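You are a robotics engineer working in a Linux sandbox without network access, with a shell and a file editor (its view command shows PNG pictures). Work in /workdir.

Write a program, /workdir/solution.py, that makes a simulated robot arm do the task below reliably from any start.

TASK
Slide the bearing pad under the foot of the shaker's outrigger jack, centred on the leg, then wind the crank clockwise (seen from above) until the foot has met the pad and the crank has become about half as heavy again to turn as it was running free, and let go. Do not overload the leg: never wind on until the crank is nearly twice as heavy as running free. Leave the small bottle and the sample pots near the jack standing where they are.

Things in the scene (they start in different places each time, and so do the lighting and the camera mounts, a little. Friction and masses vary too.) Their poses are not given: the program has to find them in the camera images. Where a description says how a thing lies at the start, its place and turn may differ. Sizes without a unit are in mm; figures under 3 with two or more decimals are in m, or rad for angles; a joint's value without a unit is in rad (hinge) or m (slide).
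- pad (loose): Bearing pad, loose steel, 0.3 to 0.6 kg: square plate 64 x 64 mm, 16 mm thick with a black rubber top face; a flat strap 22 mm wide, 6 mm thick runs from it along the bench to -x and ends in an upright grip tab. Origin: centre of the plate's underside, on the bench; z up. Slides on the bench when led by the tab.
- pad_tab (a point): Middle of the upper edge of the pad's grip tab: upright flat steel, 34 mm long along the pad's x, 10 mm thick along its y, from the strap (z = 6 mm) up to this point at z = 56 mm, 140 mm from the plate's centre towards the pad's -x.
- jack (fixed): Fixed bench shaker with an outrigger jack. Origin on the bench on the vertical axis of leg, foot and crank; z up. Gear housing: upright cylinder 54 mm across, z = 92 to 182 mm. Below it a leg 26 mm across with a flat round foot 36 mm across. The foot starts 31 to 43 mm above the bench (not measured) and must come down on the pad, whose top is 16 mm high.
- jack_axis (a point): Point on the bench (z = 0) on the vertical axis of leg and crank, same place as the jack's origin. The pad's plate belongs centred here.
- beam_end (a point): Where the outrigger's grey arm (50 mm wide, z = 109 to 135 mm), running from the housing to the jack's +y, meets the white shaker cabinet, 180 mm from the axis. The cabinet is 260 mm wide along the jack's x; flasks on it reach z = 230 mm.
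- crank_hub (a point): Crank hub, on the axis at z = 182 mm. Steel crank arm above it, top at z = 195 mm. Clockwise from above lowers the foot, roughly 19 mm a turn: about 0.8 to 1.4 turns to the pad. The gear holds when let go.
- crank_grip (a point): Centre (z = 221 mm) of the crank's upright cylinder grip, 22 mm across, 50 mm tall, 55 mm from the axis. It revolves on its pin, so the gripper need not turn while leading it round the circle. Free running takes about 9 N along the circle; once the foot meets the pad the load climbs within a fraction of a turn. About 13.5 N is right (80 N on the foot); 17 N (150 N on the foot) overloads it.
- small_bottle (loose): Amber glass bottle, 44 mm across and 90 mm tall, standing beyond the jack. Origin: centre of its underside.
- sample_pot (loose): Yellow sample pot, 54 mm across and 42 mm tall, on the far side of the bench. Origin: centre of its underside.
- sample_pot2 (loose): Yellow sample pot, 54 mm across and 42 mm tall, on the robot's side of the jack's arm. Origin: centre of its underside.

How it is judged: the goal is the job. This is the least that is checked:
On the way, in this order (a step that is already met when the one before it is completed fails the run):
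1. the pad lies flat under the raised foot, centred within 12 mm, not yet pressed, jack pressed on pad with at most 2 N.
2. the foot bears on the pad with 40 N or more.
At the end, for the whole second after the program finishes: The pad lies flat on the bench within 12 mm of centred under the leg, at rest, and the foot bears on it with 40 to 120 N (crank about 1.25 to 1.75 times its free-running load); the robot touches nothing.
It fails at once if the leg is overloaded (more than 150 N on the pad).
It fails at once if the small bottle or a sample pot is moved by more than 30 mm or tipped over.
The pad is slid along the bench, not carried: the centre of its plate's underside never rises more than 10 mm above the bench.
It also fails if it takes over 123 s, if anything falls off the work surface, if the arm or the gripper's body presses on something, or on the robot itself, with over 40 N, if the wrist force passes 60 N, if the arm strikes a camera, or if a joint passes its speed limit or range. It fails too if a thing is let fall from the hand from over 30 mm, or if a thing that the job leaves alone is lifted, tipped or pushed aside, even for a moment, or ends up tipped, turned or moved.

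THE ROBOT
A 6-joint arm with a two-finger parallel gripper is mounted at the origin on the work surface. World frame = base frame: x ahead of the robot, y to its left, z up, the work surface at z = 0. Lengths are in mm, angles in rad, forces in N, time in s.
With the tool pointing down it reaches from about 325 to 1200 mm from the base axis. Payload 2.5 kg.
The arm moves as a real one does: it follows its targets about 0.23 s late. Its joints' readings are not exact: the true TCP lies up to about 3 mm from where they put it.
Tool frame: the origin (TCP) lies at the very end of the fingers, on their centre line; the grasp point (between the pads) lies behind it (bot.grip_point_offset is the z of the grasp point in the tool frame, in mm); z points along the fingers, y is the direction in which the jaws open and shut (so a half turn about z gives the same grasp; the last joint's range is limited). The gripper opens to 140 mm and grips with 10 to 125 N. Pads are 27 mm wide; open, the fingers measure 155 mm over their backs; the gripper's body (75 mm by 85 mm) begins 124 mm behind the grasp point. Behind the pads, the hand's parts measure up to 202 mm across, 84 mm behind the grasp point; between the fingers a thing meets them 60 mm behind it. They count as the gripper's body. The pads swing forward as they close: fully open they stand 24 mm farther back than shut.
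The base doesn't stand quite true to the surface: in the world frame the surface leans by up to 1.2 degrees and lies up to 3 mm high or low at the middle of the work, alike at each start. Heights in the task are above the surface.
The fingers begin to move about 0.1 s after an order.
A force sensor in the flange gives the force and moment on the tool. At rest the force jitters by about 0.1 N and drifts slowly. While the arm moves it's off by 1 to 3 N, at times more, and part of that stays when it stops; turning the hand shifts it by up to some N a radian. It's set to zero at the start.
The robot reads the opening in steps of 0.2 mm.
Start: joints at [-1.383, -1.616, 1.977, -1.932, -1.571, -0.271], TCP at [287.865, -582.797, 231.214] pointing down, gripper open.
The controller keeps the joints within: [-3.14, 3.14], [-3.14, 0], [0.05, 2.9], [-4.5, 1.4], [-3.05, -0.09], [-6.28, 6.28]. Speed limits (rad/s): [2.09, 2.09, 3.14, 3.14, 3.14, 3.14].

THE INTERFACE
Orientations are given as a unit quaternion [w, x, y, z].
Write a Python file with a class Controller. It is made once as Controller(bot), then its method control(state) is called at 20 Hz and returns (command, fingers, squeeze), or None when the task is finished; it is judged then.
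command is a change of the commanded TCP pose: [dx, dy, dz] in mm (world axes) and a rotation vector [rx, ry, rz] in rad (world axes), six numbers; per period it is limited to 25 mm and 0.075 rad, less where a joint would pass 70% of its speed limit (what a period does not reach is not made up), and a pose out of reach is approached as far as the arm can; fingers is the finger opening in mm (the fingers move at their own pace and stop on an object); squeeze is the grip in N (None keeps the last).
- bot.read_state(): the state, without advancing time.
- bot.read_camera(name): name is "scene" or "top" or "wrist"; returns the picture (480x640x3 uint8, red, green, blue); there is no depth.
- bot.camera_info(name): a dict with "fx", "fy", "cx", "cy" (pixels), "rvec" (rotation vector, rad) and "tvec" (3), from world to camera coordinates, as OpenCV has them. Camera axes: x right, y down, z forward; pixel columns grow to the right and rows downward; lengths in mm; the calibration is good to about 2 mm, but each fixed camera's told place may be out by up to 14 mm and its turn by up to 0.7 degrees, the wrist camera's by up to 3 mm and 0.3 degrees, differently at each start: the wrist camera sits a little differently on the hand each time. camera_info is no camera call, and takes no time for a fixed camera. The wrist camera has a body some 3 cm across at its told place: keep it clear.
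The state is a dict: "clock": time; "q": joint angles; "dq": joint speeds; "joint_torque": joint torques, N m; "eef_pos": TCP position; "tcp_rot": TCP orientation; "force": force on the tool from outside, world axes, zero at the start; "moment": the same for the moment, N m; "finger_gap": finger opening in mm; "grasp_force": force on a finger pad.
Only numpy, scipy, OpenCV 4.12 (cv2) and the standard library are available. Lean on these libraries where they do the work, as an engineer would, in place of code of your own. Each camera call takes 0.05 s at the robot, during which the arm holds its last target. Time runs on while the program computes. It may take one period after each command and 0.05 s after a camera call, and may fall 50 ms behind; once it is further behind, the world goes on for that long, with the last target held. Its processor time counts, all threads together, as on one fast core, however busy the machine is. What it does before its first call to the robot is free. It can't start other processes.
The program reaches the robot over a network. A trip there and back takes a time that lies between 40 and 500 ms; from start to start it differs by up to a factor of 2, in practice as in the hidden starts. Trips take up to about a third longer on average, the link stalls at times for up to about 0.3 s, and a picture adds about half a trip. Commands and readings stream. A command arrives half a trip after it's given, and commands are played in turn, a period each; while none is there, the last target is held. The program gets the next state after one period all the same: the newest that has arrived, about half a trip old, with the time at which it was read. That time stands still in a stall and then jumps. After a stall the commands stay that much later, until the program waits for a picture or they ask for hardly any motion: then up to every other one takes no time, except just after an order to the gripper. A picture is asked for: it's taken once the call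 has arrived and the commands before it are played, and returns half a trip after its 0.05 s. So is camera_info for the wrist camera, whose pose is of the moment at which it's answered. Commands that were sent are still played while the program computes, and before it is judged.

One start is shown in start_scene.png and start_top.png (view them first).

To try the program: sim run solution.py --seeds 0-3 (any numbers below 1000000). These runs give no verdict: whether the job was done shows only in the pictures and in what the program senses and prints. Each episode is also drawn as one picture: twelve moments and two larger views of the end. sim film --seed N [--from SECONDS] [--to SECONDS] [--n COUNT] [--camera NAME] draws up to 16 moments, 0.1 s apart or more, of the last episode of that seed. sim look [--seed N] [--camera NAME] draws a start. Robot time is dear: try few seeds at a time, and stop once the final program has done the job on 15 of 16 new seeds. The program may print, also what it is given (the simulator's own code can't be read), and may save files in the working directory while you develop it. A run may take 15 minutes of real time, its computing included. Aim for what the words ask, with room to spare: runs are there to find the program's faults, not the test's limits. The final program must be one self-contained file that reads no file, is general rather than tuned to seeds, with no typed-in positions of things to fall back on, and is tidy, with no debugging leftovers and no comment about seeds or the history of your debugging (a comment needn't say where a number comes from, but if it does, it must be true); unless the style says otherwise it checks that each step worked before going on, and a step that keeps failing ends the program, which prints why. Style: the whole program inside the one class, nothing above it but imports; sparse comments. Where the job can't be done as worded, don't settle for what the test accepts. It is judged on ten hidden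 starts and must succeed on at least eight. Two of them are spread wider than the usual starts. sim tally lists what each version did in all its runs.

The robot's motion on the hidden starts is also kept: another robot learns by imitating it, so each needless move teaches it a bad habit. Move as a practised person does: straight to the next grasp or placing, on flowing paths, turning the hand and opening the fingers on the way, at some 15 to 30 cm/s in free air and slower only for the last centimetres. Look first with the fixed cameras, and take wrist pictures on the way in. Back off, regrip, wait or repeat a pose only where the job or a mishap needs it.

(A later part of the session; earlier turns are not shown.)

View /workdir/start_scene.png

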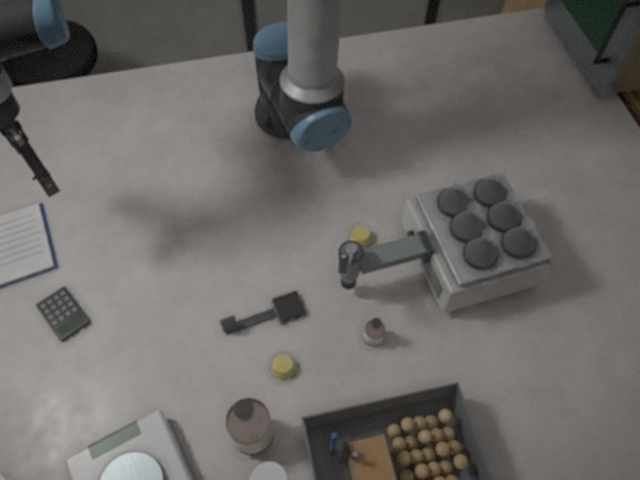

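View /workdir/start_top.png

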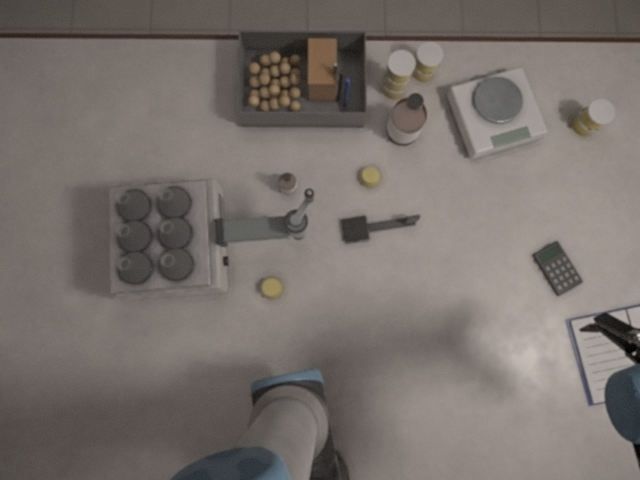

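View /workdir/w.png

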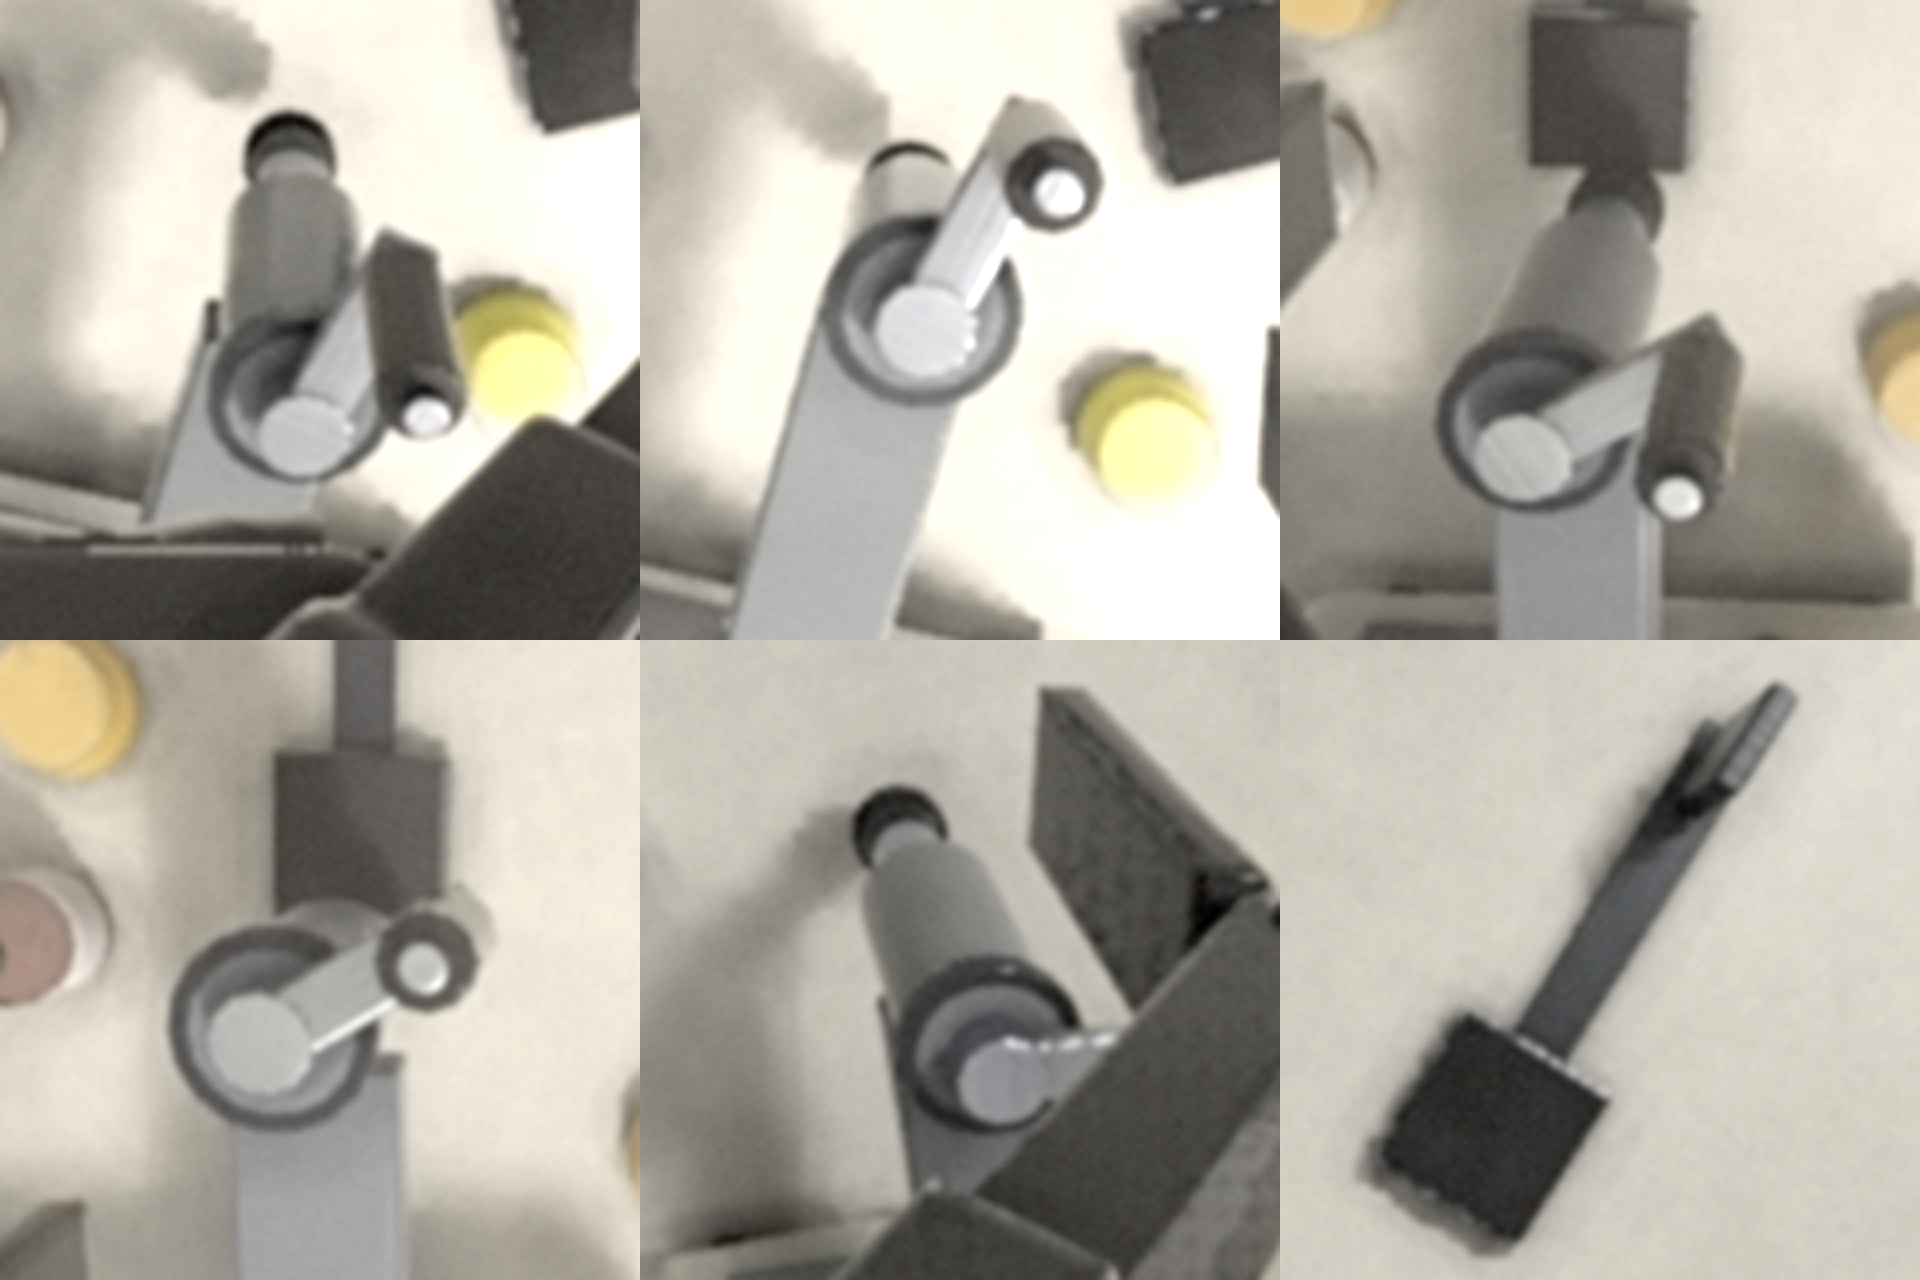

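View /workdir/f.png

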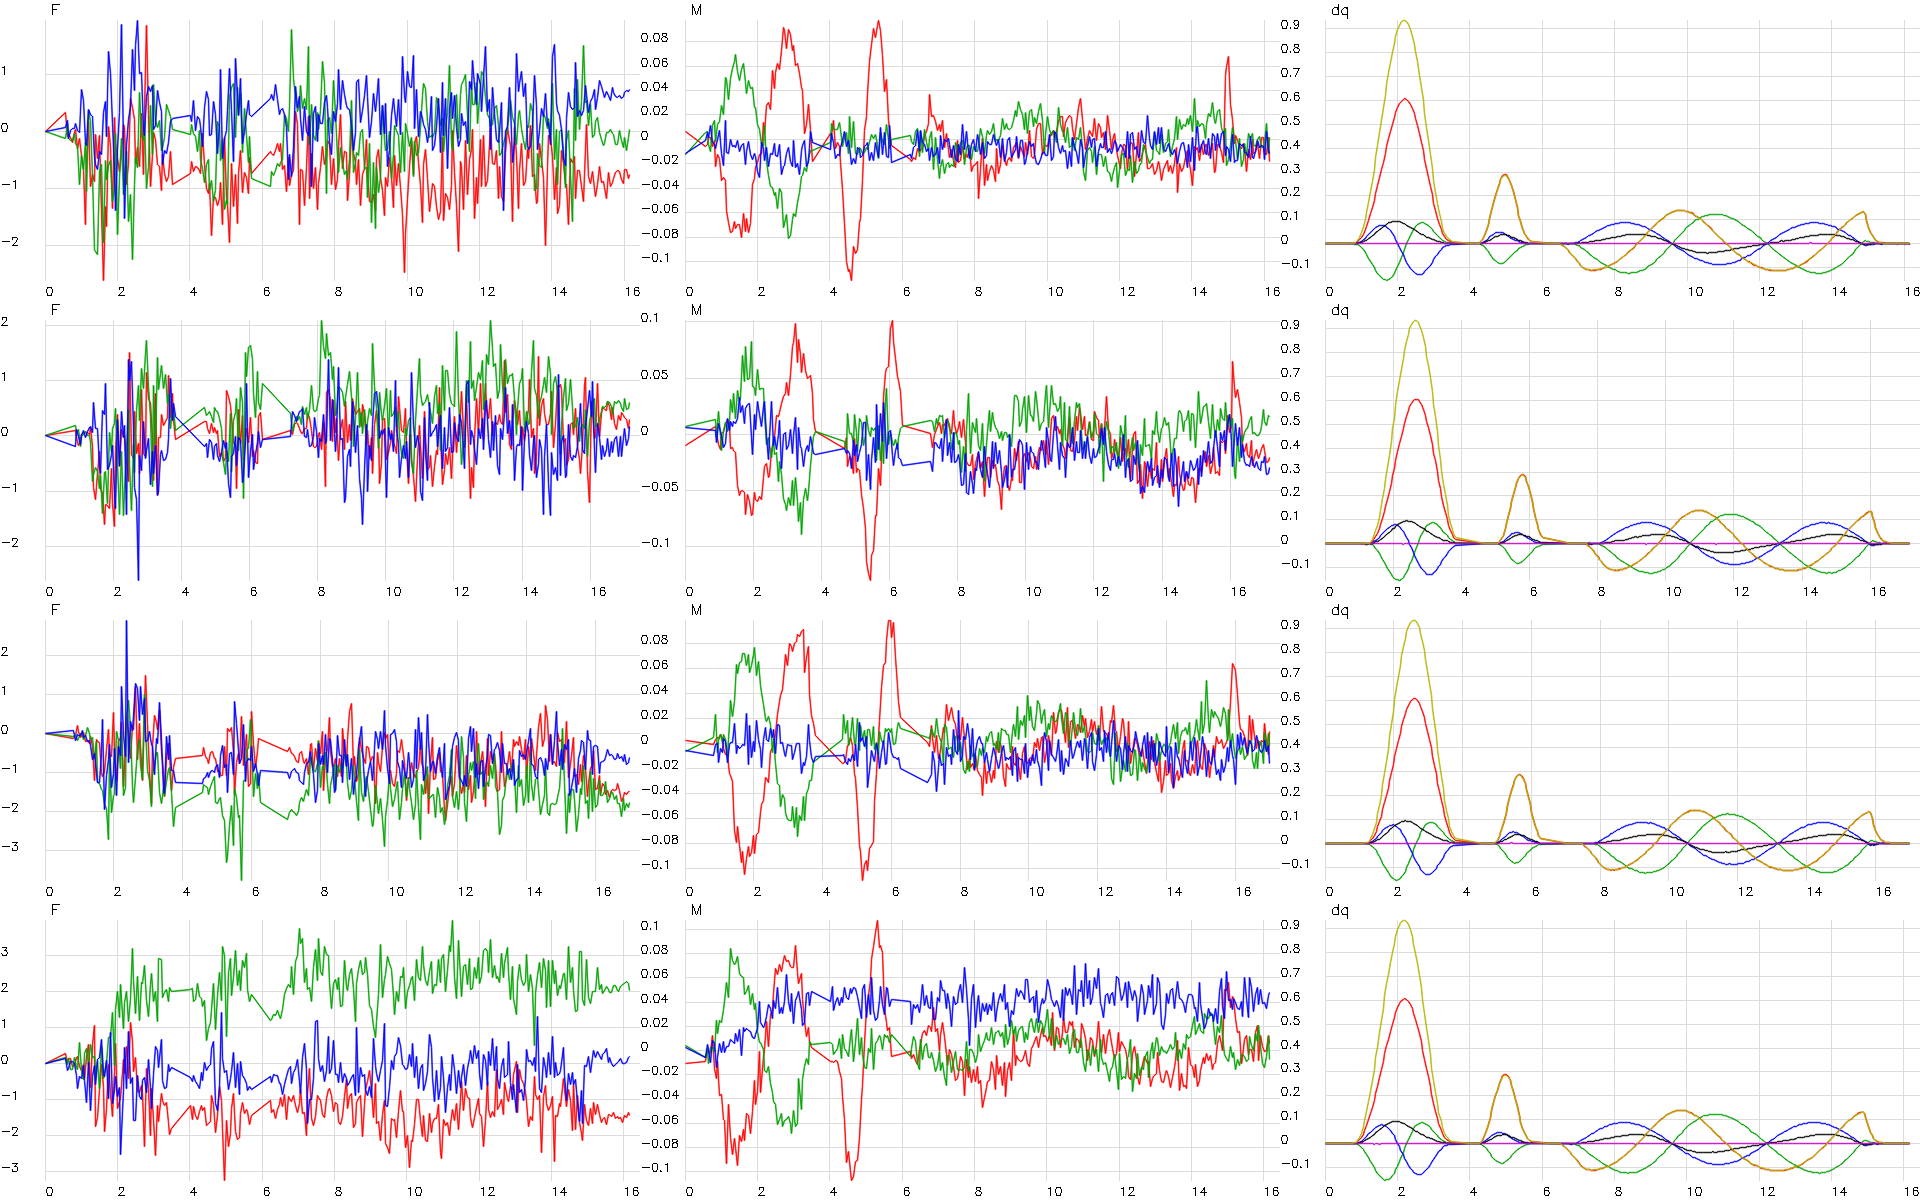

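```bash
cd /workdir; python3 -c "import scipy,numpy;print(scipy.__version__,numpy.__version__)"
cat > head.txt <<'E'
from types import SimpleNamespace

import cv2
import numpy as np
from scipy.interpolate import BSpline
from scipy.ndimage import gaussian_filter1d, maximum_filter
from scipy.optimize import approx_fprime
from scipy.spatial import ConvexHull
from scipy.spatial.transform import Rotation


class Controller:
    """Slides the bearing pad under the jack and winds the foot down onto it."""

    class Failure(Exception):
        pass

    # Layout of the estimate: bench height and lean, poses on the bench, camera mounting errors.
    BENCH, PAD, JACK, CRANK, FOOT, POTS = slice(0, 3), slice(3, 6), slice(6, 9), 9, 10, slice(11, 15)
    CAMERA = {"top": slice(15, 21), "scene": slice(21, 27), "wrist": slice(27, 33)}
    TAB_REACH, CRANK_RADIUS = 140.0, 55.0
    PERIOD = 0.05

    def __init__(self, bot):
        cv2.setNumThreads(1)
        self.bot = bot
        self.parts = self.build_model()
        self.x = np.zeros(33)
        self.x[self.FOOT] = 37
        fixed = [7] * 3 + [0.006] * 3
        self.cov = np.diag(np.square([3, 0.012, 0.012] + [50, 50, 1] * 2 + [1, 4] + [50] * 4
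                                     + fixed * 2 + [1.7] * 3 + [0.003] * 3))
        self.middle = np.zeros(3)
        self.job = self.run()

E
cat > vision.txt <<'E'
    # ---- Scene model

    @staticmethod
    def heading(angle):
        return np.stack([np.cos(angle), np.sin(angle)], -1)

    @staticmethod
    def rotation(vector):
        return cv2.Rodrigues(np.array(vector, float))[0]

    @staticmethod
    def box(xs, ys, zs):
        return np.array([(x, y, z) for x in xs for y in ys for z in zs], float)

    @staticmethod
    def solid(body, points, shade):
        """A convex part; shade tells how it stands out, None if it only hides other parts."""
        faces = np.unique(ConvexHull(points).equations.round(5), axis=0)
        return SimpleNamespace(body=body, points=points, faces=faces, shade=shade)

    def build_model(self):
        def cylinder(radius, *zs):
            rim = radius * self.heading(np.arange(24) * np.pi / 12)
            return np.vstack([np.c_[rim, np.full(24, z)] for z in zs])

        return [self.solid(*part) for part in [
            ("pad", self.box((-32, 32), (-32, 32), (0, 16)), "dark"),
            ("pad", self.box((-157, -32), (-11, 11), (0, 6)), "dark"),
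            ("pad", self.box((-157, -123), (-5, 5), (6, 56)), "dark"),
            ("foot", cylinder(18, 0, 8), "dark"),
            ("jack", cylinder(13, 48, 92), None),
            ("jack", cylinder(27, 92, 172), "dark"),
            ("jack", cylinder(28.5, 172, 178), "dark"),
            ("jack", cylinder(13, 196, 197), "bright"),
            ("beam", self.box((-25, 25), (15, 165), (109, 135)), "dark"),
            ("crank", self.box((0, 66), (-10, 10), (187, 195)), None),
            ("crank", cylinder(11, 196, 246) + (self.CRANK_RADIUS, 0, 0), "dark"),
            ("crank", cylinder(5, 247, 248), "bright"),
            ("pot0", cylinder(27, 0, 42), "yellow"),
            ("pot1", cylinder(27, 0, 42), "yellow")]]

    def hand_model(self, gap):
        wide_open = gap > 139
        tip, inner = -24 * (gap / 140) ** 3, gap / 2
        parts = [self.solid("hand", self.box((-40, 40), (-45, 45), (-200, -140)), None)]
        for side in ((1, 1, 1), (1, -1, 1)):
            finger = self.box((-13.5, 13.5), (inner, inner + 7.5), (tip - 65, tip))
            links = np.vstack([self.box((-20, 20), (inner - 3, inner + 40), (tip - 70, tip - 38)),
                               self.box((-22, 22), (5, 70), (-150, -140))])
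            parts += [self.solid("hand", finger * side, "dark" if wide_open else None),
                      self.solid("hand", links * side, None)]
        return parts

    def bench(self, x):
        height, *lean = x[self.BENCH]
        turn = self.rotation([*lean, 0])
        return turn, self.middle - turn @ self.middle + (0, 0, height)

    def frames(self, x, view):
        """Each body's pose in the camera's frame."""
        error = x[self.CAMERA[view.name]]
        skew = self.rotation(error[3:])
        cam_turn, cam_shift = skew @ view.turn, skew @ view.shift + error[:3]
        lean, origin = self.bench(x)
        turn, shift = cam_turn @ lean, cam_turn @ origin + cam_shift
        pad, jack, pots = x[self.PAD], x[self.JACK], x[self.POTS]
        poses = {"bench": (0, 0, 0, 0), "pad": (*pad[:2], 0, pad[2]), "jack": (*jack[:2], 0, 0),
                 "beam": (*jack[:2], 0, jack[2]), "foot": (*jack[:2], x[self.FOOT], 0),
                 "crank": (*jack[:2], 0, x[self.CRANK]), "pot0": (*pots[:2], 0, 0), "pot1": (*pots[2:], 0, 0)}
        frames = {body: (turn @ self.rotation([0, 0, p[3]]), turn @ p[:3] + shift) for body, p in poses.items()}
        frames["hand"] = cam_turn @ view.hand[0], cam_turn @ view.hand[1] + cam_shift
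        return frames

    # ---- Vision

    def capture(self, name):
        image = self.bot.read_camera(name).astype(np.float32)
        state = self.bot.read_state()
        hand = self.hand_pose(state)
        info = self.bot.camera_info(name)
        turn, shift = self.rotation(info["rvec"]), np.array(info["tvec"])
        image *= 1 / np.median(image[::8, ::8], axis=(0, 1))
        red, green, blue = cv2.split(cv2.GaussianBlur(image, (0, 0), 0.7))
        grey = (red + green + blue) / 3
        return SimpleNamespace(
            name=name, turn=turn, shift=shift, hand=hand,
            focal=np.array([info["fx"], info["fy"]]), centre=np.array([info["cx"], info["cy"]]),
            parts=self.parts + (self.hand_model(state["finger_gap"]) if name == "wrist" else []),
            shades={"bright": grey, "dark": -grey, "yellow": (red + green) / 2 - blue,
                    "amber": (red - green - 0.8 * abs(green - blue)) / (grey + 0.2)})

    @staticmethod
    def project(view, points):
        return points[..., :2] / points[..., 2:] * view.focal + view.centre

    @staticmethod
    def sample(image, pixels):
        return cv2.remap(image, pixels.astype(np.float32), None, cv2.INTER_LINEAR, borderMode=cv2.BORDER_REPLICATE)

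    def outlines(self, x, view, bodies=None):
        """Points along the visible silhouette of each part, with their outward image normals."""
        frames, found = self.frames(x, view), []
        for part in view.parts:
            if part.shade is None or (bodies and part.body not in bodies):
                continue
            turn, shift = frames[part.body]
            pixels = self.project(view, part.points @ turn.T + shift)
            loop = cv2.convexHull(pixels.astype(np.float32), returnPoints=False).ravel()
            loop = np.r_[loop, loop[0]]
            sides = np.diff(pixels[loop], axis=0)
            lengths = np.linalg.norm(sides, axis=1)
            run = np.r_[0, lengths.cumsum()]
            stations = np.arange(1.5, run[-1], 3)
            points = np.column_stack([np.interp(stations, run, c) for c in part.points[loop].T])
            normals = (sides[:, ::-1] * (1, -1) / lengths[:, None])[np.searchsorted(run, stations) - 1]
            found.append(SimpleNamespace(part=part, points=points, normals=normals, seen=points @ turn.T + shift))
        seen = np.vstack([o.seen for o in found])
        owner = np.concatenate([[id(o.part)] * len(o.seen) for o in found])
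        visible = (abs(self.project(view, seen) - (320, 240)) < (314, 234)).all(1)
        for part in view.parts:
            turn, shift = frames[part.body]
            normals = part.faces[:, :3] @ turn.T
            slope = seen @ normals.T + 1e-9
            cross = (normals @ shift - part.faces[:, 3] + 0.5) / slope
            enter, leave = np.where(slope < 0, cross, 0).max(1), np.where(slope > 0, cross, 1).min(1)
            visible &= (enter >= leave) | (owner == id(part))
        for o in found:
            keep = visible[owner == id(o.part)]
            o.points, o.normals, o.seen = o.points[keep], o.normals[keep], o.seen[keep]
        return [o for o in found if len(o.seen)]

    def edge_score(self, x, view, bodies, shifts=((0, 0),)):
        """Share of the bodies' outlines that the picture supports, for each shift along the bench."""
        moves = np.array(shifts) @ view.turn[:, :2].T
        votes = [np.zeros((len(moves), 1))]
        for o in self.outlines(x, view, bodies):
            pixels, image = self.project(view, o.seen + moves[:, None]), view.shades[o.part.shade]
            step = self.sample(image, pixels - 1.5 * o.normals) - self.sample(image, pixels + 1.5 * o.normals)
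            votes.append(np.tanh(step / 0.15))
        return np.hstack(votes).mean(1)

    def best_shift(self, x, view, bodies, reach, step):
        shifts = np.mgrid[-reach:reach + 1:step, -reach:reach + 1:step].reshape(2, -1).T
        scores = self.edge_score(x, view, bodies, shifts)
        return scores.max(), shifts[scores.argmax()]

    def match_edges(self, x, view, shift, reach):
        offsets = np.arange(-reach - 1, reach + 1.1, 0.5)
        found = self.outlines(x, view)
        for o in found:
            move = 0 if o.part.body == "hand" else view.turn[:, :2] @ shift
            pixels = self.project(view, o.seen + move)
            profile = self.sample(view.shades[o.part.shade], pixels[:, None] + offsets[:, None] * o.normals[:, None])
            drop = profile[:, :-2] - profile[:, 2:]
            peak = (drop[:, 1:-1] * np.exp(-0.5 * (offsets[2:-2] / reach) ** 2)).argmax(1)
            a, b, c = (drop[np.arange(len(peak)), peak + k] for k in range(3))
            fine = np.clip(0.25 * (c - a) / np.maximum(2 * b - a - c, 1e-6), -0.5, 0.5)
            o.edge = pixels + (offsets[peak + 2] + fine)[:, None] * o.normals
            o.weight = np.clip((b - 0.015) / 0.06, 0, 1)
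        return found

    def fit(self, views, shifts):
        """Robust iterated Kalman update of the whole estimate from the edges in the views."""
        x, prior = self.x.copy(), np.linalg.inv(self.cov)

        def residuals(x):
            errors = []
            for view, found in zip(views, matches):
                frames = self.frames(x, view)
                for o in found:
                    turn, shift = frames[o.part.body]
                    errors.append(((self.project(view, o.points @ turn.T + shift) - o.edge) * o.normals).sum(1))
            return np.concatenate(errors)

        for reach in (6, 3, 2):
            matches = [self.match_edges(x, view, shift, reach) for view, shift in zip(views, shifts)]
            strength = np.concatenate([o.weight for found in matches for o in found])
            jacobian = approx_fprime(x, residuals, 1e-5)
            for scale in np.geomspace(reach / 2, 0.6, 6):
                errors = residuals(x)
                weighted = jacobian.T * strength / (1 + (errors / max(scale, np.median(abs(errors)))) ** 2)
                cov = np.linalg.inv(prior + weighted @ jacobian)
                x -= cov @ (weighted @ errors + prior @ (x - self.x))
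            shifts = np.zeros((len(views), 2))
        self.x, self.cov = x, cov

    def overhead(self, view, shade, grid, height):
        turn, shift = self.frames(self.x, view)["bench"]
        pixels = self.project(view, grid @ turn[:, :2].T + turn[:, 2] * height + shift)
        return self.sample(view.shades[shade], pixels)

    @staticmethod
    def contrast(inside, around):
        around = around & ~inside
        return (inside / inside.sum() - around / around.sum()).astype(np.float32)

    @staticmethod
    def peaks(score, grid, count):
        tops = score == maximum_filter(score, 15)
        return grid[tops][np.argsort(-score[tops])[:count]]

    def find_blobs(self, image, grid, radius, count):
        """Round patches with nothing of their colour next to them."""
        r = np.hypot(*np.mgrid[-60:61:3, -60:61:3])
        inside = cv2.filter2D(image, -1, (r < radius) / (r < radius).sum())
        around = cv2.dilate(cv2.blur(image, (5, 5)), (abs(r - radius - 22) < 2).astype(np.uint8))
        return self.peaks(inside - around, grid, count)

    def find_pad(self, top, grid):
        grey = self.overhead(top, "bright", grid, 10)
        dark = np.minimum(1 - grey / cv2.morphologyEx(grey + 1e-3, cv2.MORPH_CLOSE, np.ones((35, 35))), 0.45)
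        dark, grid = cv2.pyrDown(dark), grid[::2, ::2]
        cells = np.dstack(np.mgrid[-168:169:6, -168:169:6])
        yaws, scores = np.radians(np.arange(0, 360, 6)), []
        for yaw in yaws:
            along, across = cells @ self.heading(yaw), abs(cells @ self.heading(yaw + np.pi / 2))
            square, strap = np.maximum(abs(along), across), abs(along + 100) < 55
            kernel = (self.contrast(square < 32, square < 48)
                      + self.contrast(strap & (across < 11), strap & (across < 28)))
            scores.append(cv2.filter2D(dark, -1, kernel))
        k, i, j = np.unravel_index(np.argmax(scores), np.shape(scores))
        self.x[self.PAD] = *grid[i, j], yaws[k]

    def best_turn(self, views, shifts, centre, marks):
        """The turn about centre at which marks (dark point, lighter point) show best."""
        angles = np.radians(np.arange(0, 360, 3))
        turns = Rotation.from_rotvec(np.outer(angles, (0, 0, 1))).as_matrix()
        score = 0
        for view, shift in zip(views, shifts):
            turn, origin = self.frames(self.x, view)["bench"]
            points = marks[:, None] @ turns.transpose(0, 2, 1) + (*(centre + shift), 0)
            dark, light = (self.sample(view.shades["bright"], p) for p in self.project(view, points @ turn.T + origin))
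            score = score + np.tanh((light - dark) / 0.15).mean(1)
        return angles[score.argmax()]

    def find_jack(self, views, shifts, grid):
        r = np.hypot(*np.mgrid[-39:40:3, -39:40:3])
        ring = cv2.filter2D(self.overhead(views[0], "dark", grid, 176), -1,
                            self.contrast(abs(r - 25.5) < 3, abs(r - 24.5) < 10))
        beam = np.array([self.box((-w, w), range(40, 160, 10), [128]) for w in (20, 32)])
        rim = self.heading(np.arange(16) * np.pi / 8)
        grip = np.array([[(*(r * d + (self.CRANK_RADIUS, 0)), 246) for r in radii for d in rim]
                         for radii in ((8.5, 8.5), (0, 16))])
        trials = []
        for centre in self.peaks(ring, grid, 10):
            x = self.x.copy()
            x[self.JACK] = *centre, self.best_turn(views, shifts, centre, beam)
            x[self.CRANK] = self.best_turn(views[:1], shifts, centre, grip)
            score = sum(self.edge_score(x, view, ("jack", "beam", "foot", "crank"),
                                        shift + np.mgrid[-6:7:3, -6:7:3].reshape(2, -1).T).max()
                        for view, shift in zip(views, shifts))
            trials.append((score, x))
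        self.x = max(trials, key=lambda trial: trial[0])[1]
        self.dbg=np.round([t[0] for t in trials],2) #DBG

    def confirm(self, views, *bodies):
        for body in bodies:
            if max(self.edge_score(self.x, view, (body,))[0] for view in views) < 0.35:
                raise self.Failure(f"the {body} cannot be made out in the pictures")

    def survey(self):
        views = top, scene = self.capture("top"), self.capture("scene")
        grid = np.dstack(np.mgrid[220:1000:3, -560:560:3]).astype(float)
        self.find_pad(top, grid)
        self.x[self.POTS] = self.find_blobs(self.overhead(top, "yellow", grid, 30), grid, 26, 2).ravel()
        shifts = [np.zeros(2), self.best_shift(self.x, scene, ("pad", "pot0", "pot1"), 60, 3)[1]]
        self.find_jack(views, shifts, grid)
        self.middle[:2] = (self.x[self.PAD][:2] + self.x[self.JACK][:2]) / 2
        self.fit(views, shifts)
        self.confirm(views, "pad", "jack", "crank")
        near = np.dstack(np.mgrid[-240:241:3, -240:241:3])
        amber = sum(self.overhead(view, "amber", near + self.x[self.JACK][:2], 65) for view in views)
        self.bottle_offset = self.find_blobs(amber, near, 20, 1)[0]
        self.views=list(views) #DBG

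    def look(self, *bodies):
        view = self.capture("wrist")
        self.fit([view], [self.best_shift(self.x, view, bodies + ("pot0", "pot1"), 30, 2)[1]])
        self.views.append(view) #DBG
        self.confirm([view], *bodies)

    @staticmethod
    def hand_pose(state):
        return Rotation.from_quat(np.roll(state["tcp_rot"], -1)).as_matrix(), np.array(state["eef_pos"])

E
cat > off.py <<'E'
import pickle,glob,time,sys
exec(open('head.txt').read()+open('vision.txt').read()+"    def run(s): yield\n")
np.set_printoptions(precision=2,suppress=True,linewidth=200)
class Bot:
    def __init__(s,d): s.d=d;s.k=0
    def read_camera(s,n): return s.d['w'][s.k][0] if n=='wrist' else s.d[n]
    def camera_info(s,n): return s.d['w'][s.k][2] if n=='wrist' else s.d[n+'_i']
    def read_state(s): return s.d['w'][s.k][1] if 'w' in s.d else s.d['st']
def draw(c,v,size=480,bodies=('pad','jack','crank')):
    O=c.outlines(c.x,v);P=np.vstack([c.project(v,o.seen) for o in O if o.part.body in bodies])
    m=(P.min(0)+P.max(0))/2;k=size/(np.ptp(P,axis=0).max()+80)
    im=cv2.warpAffine(np.clip(v.shades['bright']*170,0,255).astype(np.uint8),np.c_[np.eye(2)*k,size/2-m*k],(size,size),flags=cv2.INTER_CUBIC);im=cv2.cvtColor(im,8)
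    for o in O:
        for p in c.project(v,o.seen): cv2.circle(im,tuple(np.round((p-m)*k+size/2).astype(int).tolist()),1,(0,255,0),-1)
    t,s=c.frames(c.x,v)['bench'];p=c.project(v,t@np.r_[c.bottle_offset+c.x[6:8],65]+s);cv2.circle(im,tuple(((p-m)*k+size/2).astype(int).tolist()),5,(0,0,255),2)
    return im
def tile(I,n):
    I=I+[I[0]*0]*(-len(I)%n);return np.vstack([np.hstack(I[i:i+n]) for i in range(0,len(I),n)])
if __name__=='__main__':
  I=[]
  for f in sorted(glob.glob(sys.argv[1])):
    d=pickle.load(open(f,'rb'));b=Bot(d);c=Controller(b);t=time.process_time();c.survey()
    print(f,round(time.process_time()-t,2),c.dbg,c.x[3:11],np.array([[c.edge_score(c.x,v,(b,))[0] for b in('pad','jack','crank','pot0','pot1')] for v in c.views]).ravel())
    I+=[draw(c,v) for v in c.views]
    for b.k in range(len(d.get('w',[]))):
        c.look('pad');I.append(draw(c,c.views[-1]));L,o=c.bench(c.x);print('   ',(L@[600,0,0]+o)[2].round(1),np.degrees(c.x[1:3]),c.x[3:11],c.x[27:30],np.degrees(c.x[30:]),np.sqrt(np.diag(c.cov))[[0,3,4,6,7]])
  cv2.imwrite('w.png',tile(I,4))
E
sed -i 's/("crank", cylinder(5, 247, 248), /("crank", cylinder(5, 247, 248) + (self.CRANK_RADIUS, 0, 0), /' vision.txt
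python3 off.py 'd/p*'; cp w.png w2.png; python3 off.py 'd/q*'
```

View /workdir/w.png

```text
1.16.1 2.3.5
d/p1799188462925.pk 0.23 [0.32 0.47 0.51 0.38 0.28 0.32 1.02 0.38 0.26 0.19] [505.71 -36.15   2.21 613.95 127.27   0.21   5.53  37.38] [0.96 0.8  0.78 0.66 0.67 0.93 0.34 0.7  0.36 0.47]
d/p1799188463013.pk 0.23 [0.73 0.6  0.39 0.26 0.26 0.38 0.23 0.26 0.16 0.43] [532.62 -62.26   2.19 557.24 -48.7    5.88   2.91  36.94] [0.93 0.6  0.49 0.73 0.57 0.87 0.52 0.79 0.44 0.46]
d/p1799188463017.pk 0.24 [1.   0.36 0.15 0.48 0.29 0.46 0.62 0.6  0.14 0.52] [ 497.99 -318.3     1.14  586.21   23.69    2.77    3.83   34.24] [0.94 0.77 0.77 0.65 0.64 0.96 0.57 0.76 0.49 0.45]
d/p1799188463030.pk 0.23 [0.45 0.36 0.96 0.34 0.4  0.56 0.35 0.42 0.68 0.31] [ 484.62 -245.65    2.    577.35   18.84    3.12    0.04   39.9 ] [0.95 0.85 0.76 0.63 0.64 0.94 0.61 0.74 0.5  0.42]
d/p1799188466390.pk 0.24 [0.25 0.48 0.56 1.11 0.31 0.52 0.33 0.35 0.35 0.07] [ 468.65 -156.98    1.73  560.49  193.63   -0.03    5.35   40.15] [0.95 0.88 0.78 0.58 0.49 0.95 0.46 0.71 0.49 0.18]
d/p1799188466465.pk 0.22 [0.55 0.14 0.28 0.33 0.67 0.27 0.45 0.95 0.27 0.34] [ 419.93 -205.64    1.24  553.76   47.82    6.21    0.01   39.75] [0.95 0.8  0.85 0.6  0.72 0.95 0.58 0.67 0.47 0.42]
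d/p1799188466477.pk 0.22 [0.48 1.18 0.29 0.3  0.26 0.37 0.27 0.2  0.38 0.29] [ 508.84 -163.44    2.22  559.73    0.08    5.91    3.77   35.58] [0.95 0.79 0.9  0.49 0.51 0.92 0.72 0.81 0.41 0.25]
d/p1799188466585.pk 0.22 [1.26 0.44 0.4  0.34 0.26 0.28 0.54 0.42 0.15 0.44] [ 480.49 -176.71    1.92  585.01  -53.78    6.16    2.5    33.8 ] [0.93 0.82 0.77 0.53 0.54 0.95 0.7  0.75 0.41 0.36]
d/q1799188538680.pk 0.24 [0.5  1.04 0.19 0.33 0.38 0.24 0.47 0.31 0.27 0.26] [ 514.03 -141.79    1.94  405.55  -13.16    5.86    5.57   39.19] [0.96 0.88 0.74 0.65 0.47 0.9  0.68 0.78 0.49 0.2 ]
    -3.5 [ 0.29 -0.13] [ 524.87 -138.59    1.93  417.11   -8.84    5.86    5.57   40.17] [1.43 2.05 0.67] [-0.06 -0.1   0.05] [1.89 0.94 1.11 1.6  1.77]
    -6.7 [ 0.1  -0.32] [ 524.31 -137.37    1.93  418.27   -6.5     5.86    5.55   40.58] [1.78 2.17 0.85] [-0.   -0.17  0.09] [1.02 0.78 0.87 1.01 1.03]
d/q1799188538844.pk 0.23 [0.56 0.29 0.43 1.1  0.28 0.6  0.14 0.55 0.35 0.24] [454.75 -51.95   1.82 577.06 -18.51   6.01   4.22  36.81] [0.93 0.78 0.85 0.68 0.55 0.9  0.62 0.57 0.33 0.43]
    -1.1 [ 0.15 -0.41] [458.18 -60.18   1.82 580.29 -26.57   6.01   4.22  36.84] [-1.59  1.81  0.19] [-0.01 -0.07  0.04] [2.24 1.11 1.27 1.52 1.76]
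    -7.4 [-0.28 -0.32] [457.21 -61.13   1.82 578.82 -29.29   6.01   4.23  36.7 ] [-1.59  1.55  0.69] [-0.06 -0.11  0.06] [1.11 0.8  0.9  0.95 1.02]
d/q1799188539082.pk 0.25 [0.48 0.82 0.36 0.7  0.38 0.19 0.43 0.34 0.42 0.31] [686.7  -95.27   1.51 679.07 -60.03   3.48   3.67  36.52] [ 0.91  0.68 -0.1   0.64  0.49  0.9   0.69  0.87  0.43  0.45]
    -9.2 [ 0.07 -0.21] [ 684.59 -105.46    1.5   677.69  -68.44    3.48    3.67   36.74] [ 1.08  0.57 -1.28] [ 0.09  0.01 -0.05] [1.97 0.99 1.07 1.16 1.28]
    -10.4 [ 0.07 -0.31] [ 683.98 -106.25    1.51  677.85  -69.14    3.48    3.67   37.46] [ 1.19  0.49 -1.56] [ 0.07 -0.01  0.02] [1.09 0.78 0.91 0.97 1.11]
d/q1799188539545.pk 0.23 [1.17 0.46 0.43 0.23 0.3  0.22 0.44 0.29 0.44 0.27] [ 534.65 -260.37    1.03  495.03   80.72    0.19    3.29   34.29] [0.96 0.77 0.87 0.54 0.53 0.94 0.63 0.76 0.38 0.01]
    -2.7 [ 0.08 -0.25] [ 532.01 -252.81    1.02  493.39   88.65    0.18    3.29   34.18] [-1.    0.91 -1.26] [-0.06  0.01  0.13] [1.85 0.89 0.97 1.81 1.67]
    -3.5 [-0.32 -0.19] [ 531.75 -253.15    1.02  490.74   85.71    0.18    3.3    30.12] [-0.57  1.08 -1.29] [-0.03 -0.08  0.25] [1.22 0.78 0.9  1.04 1.25]
```

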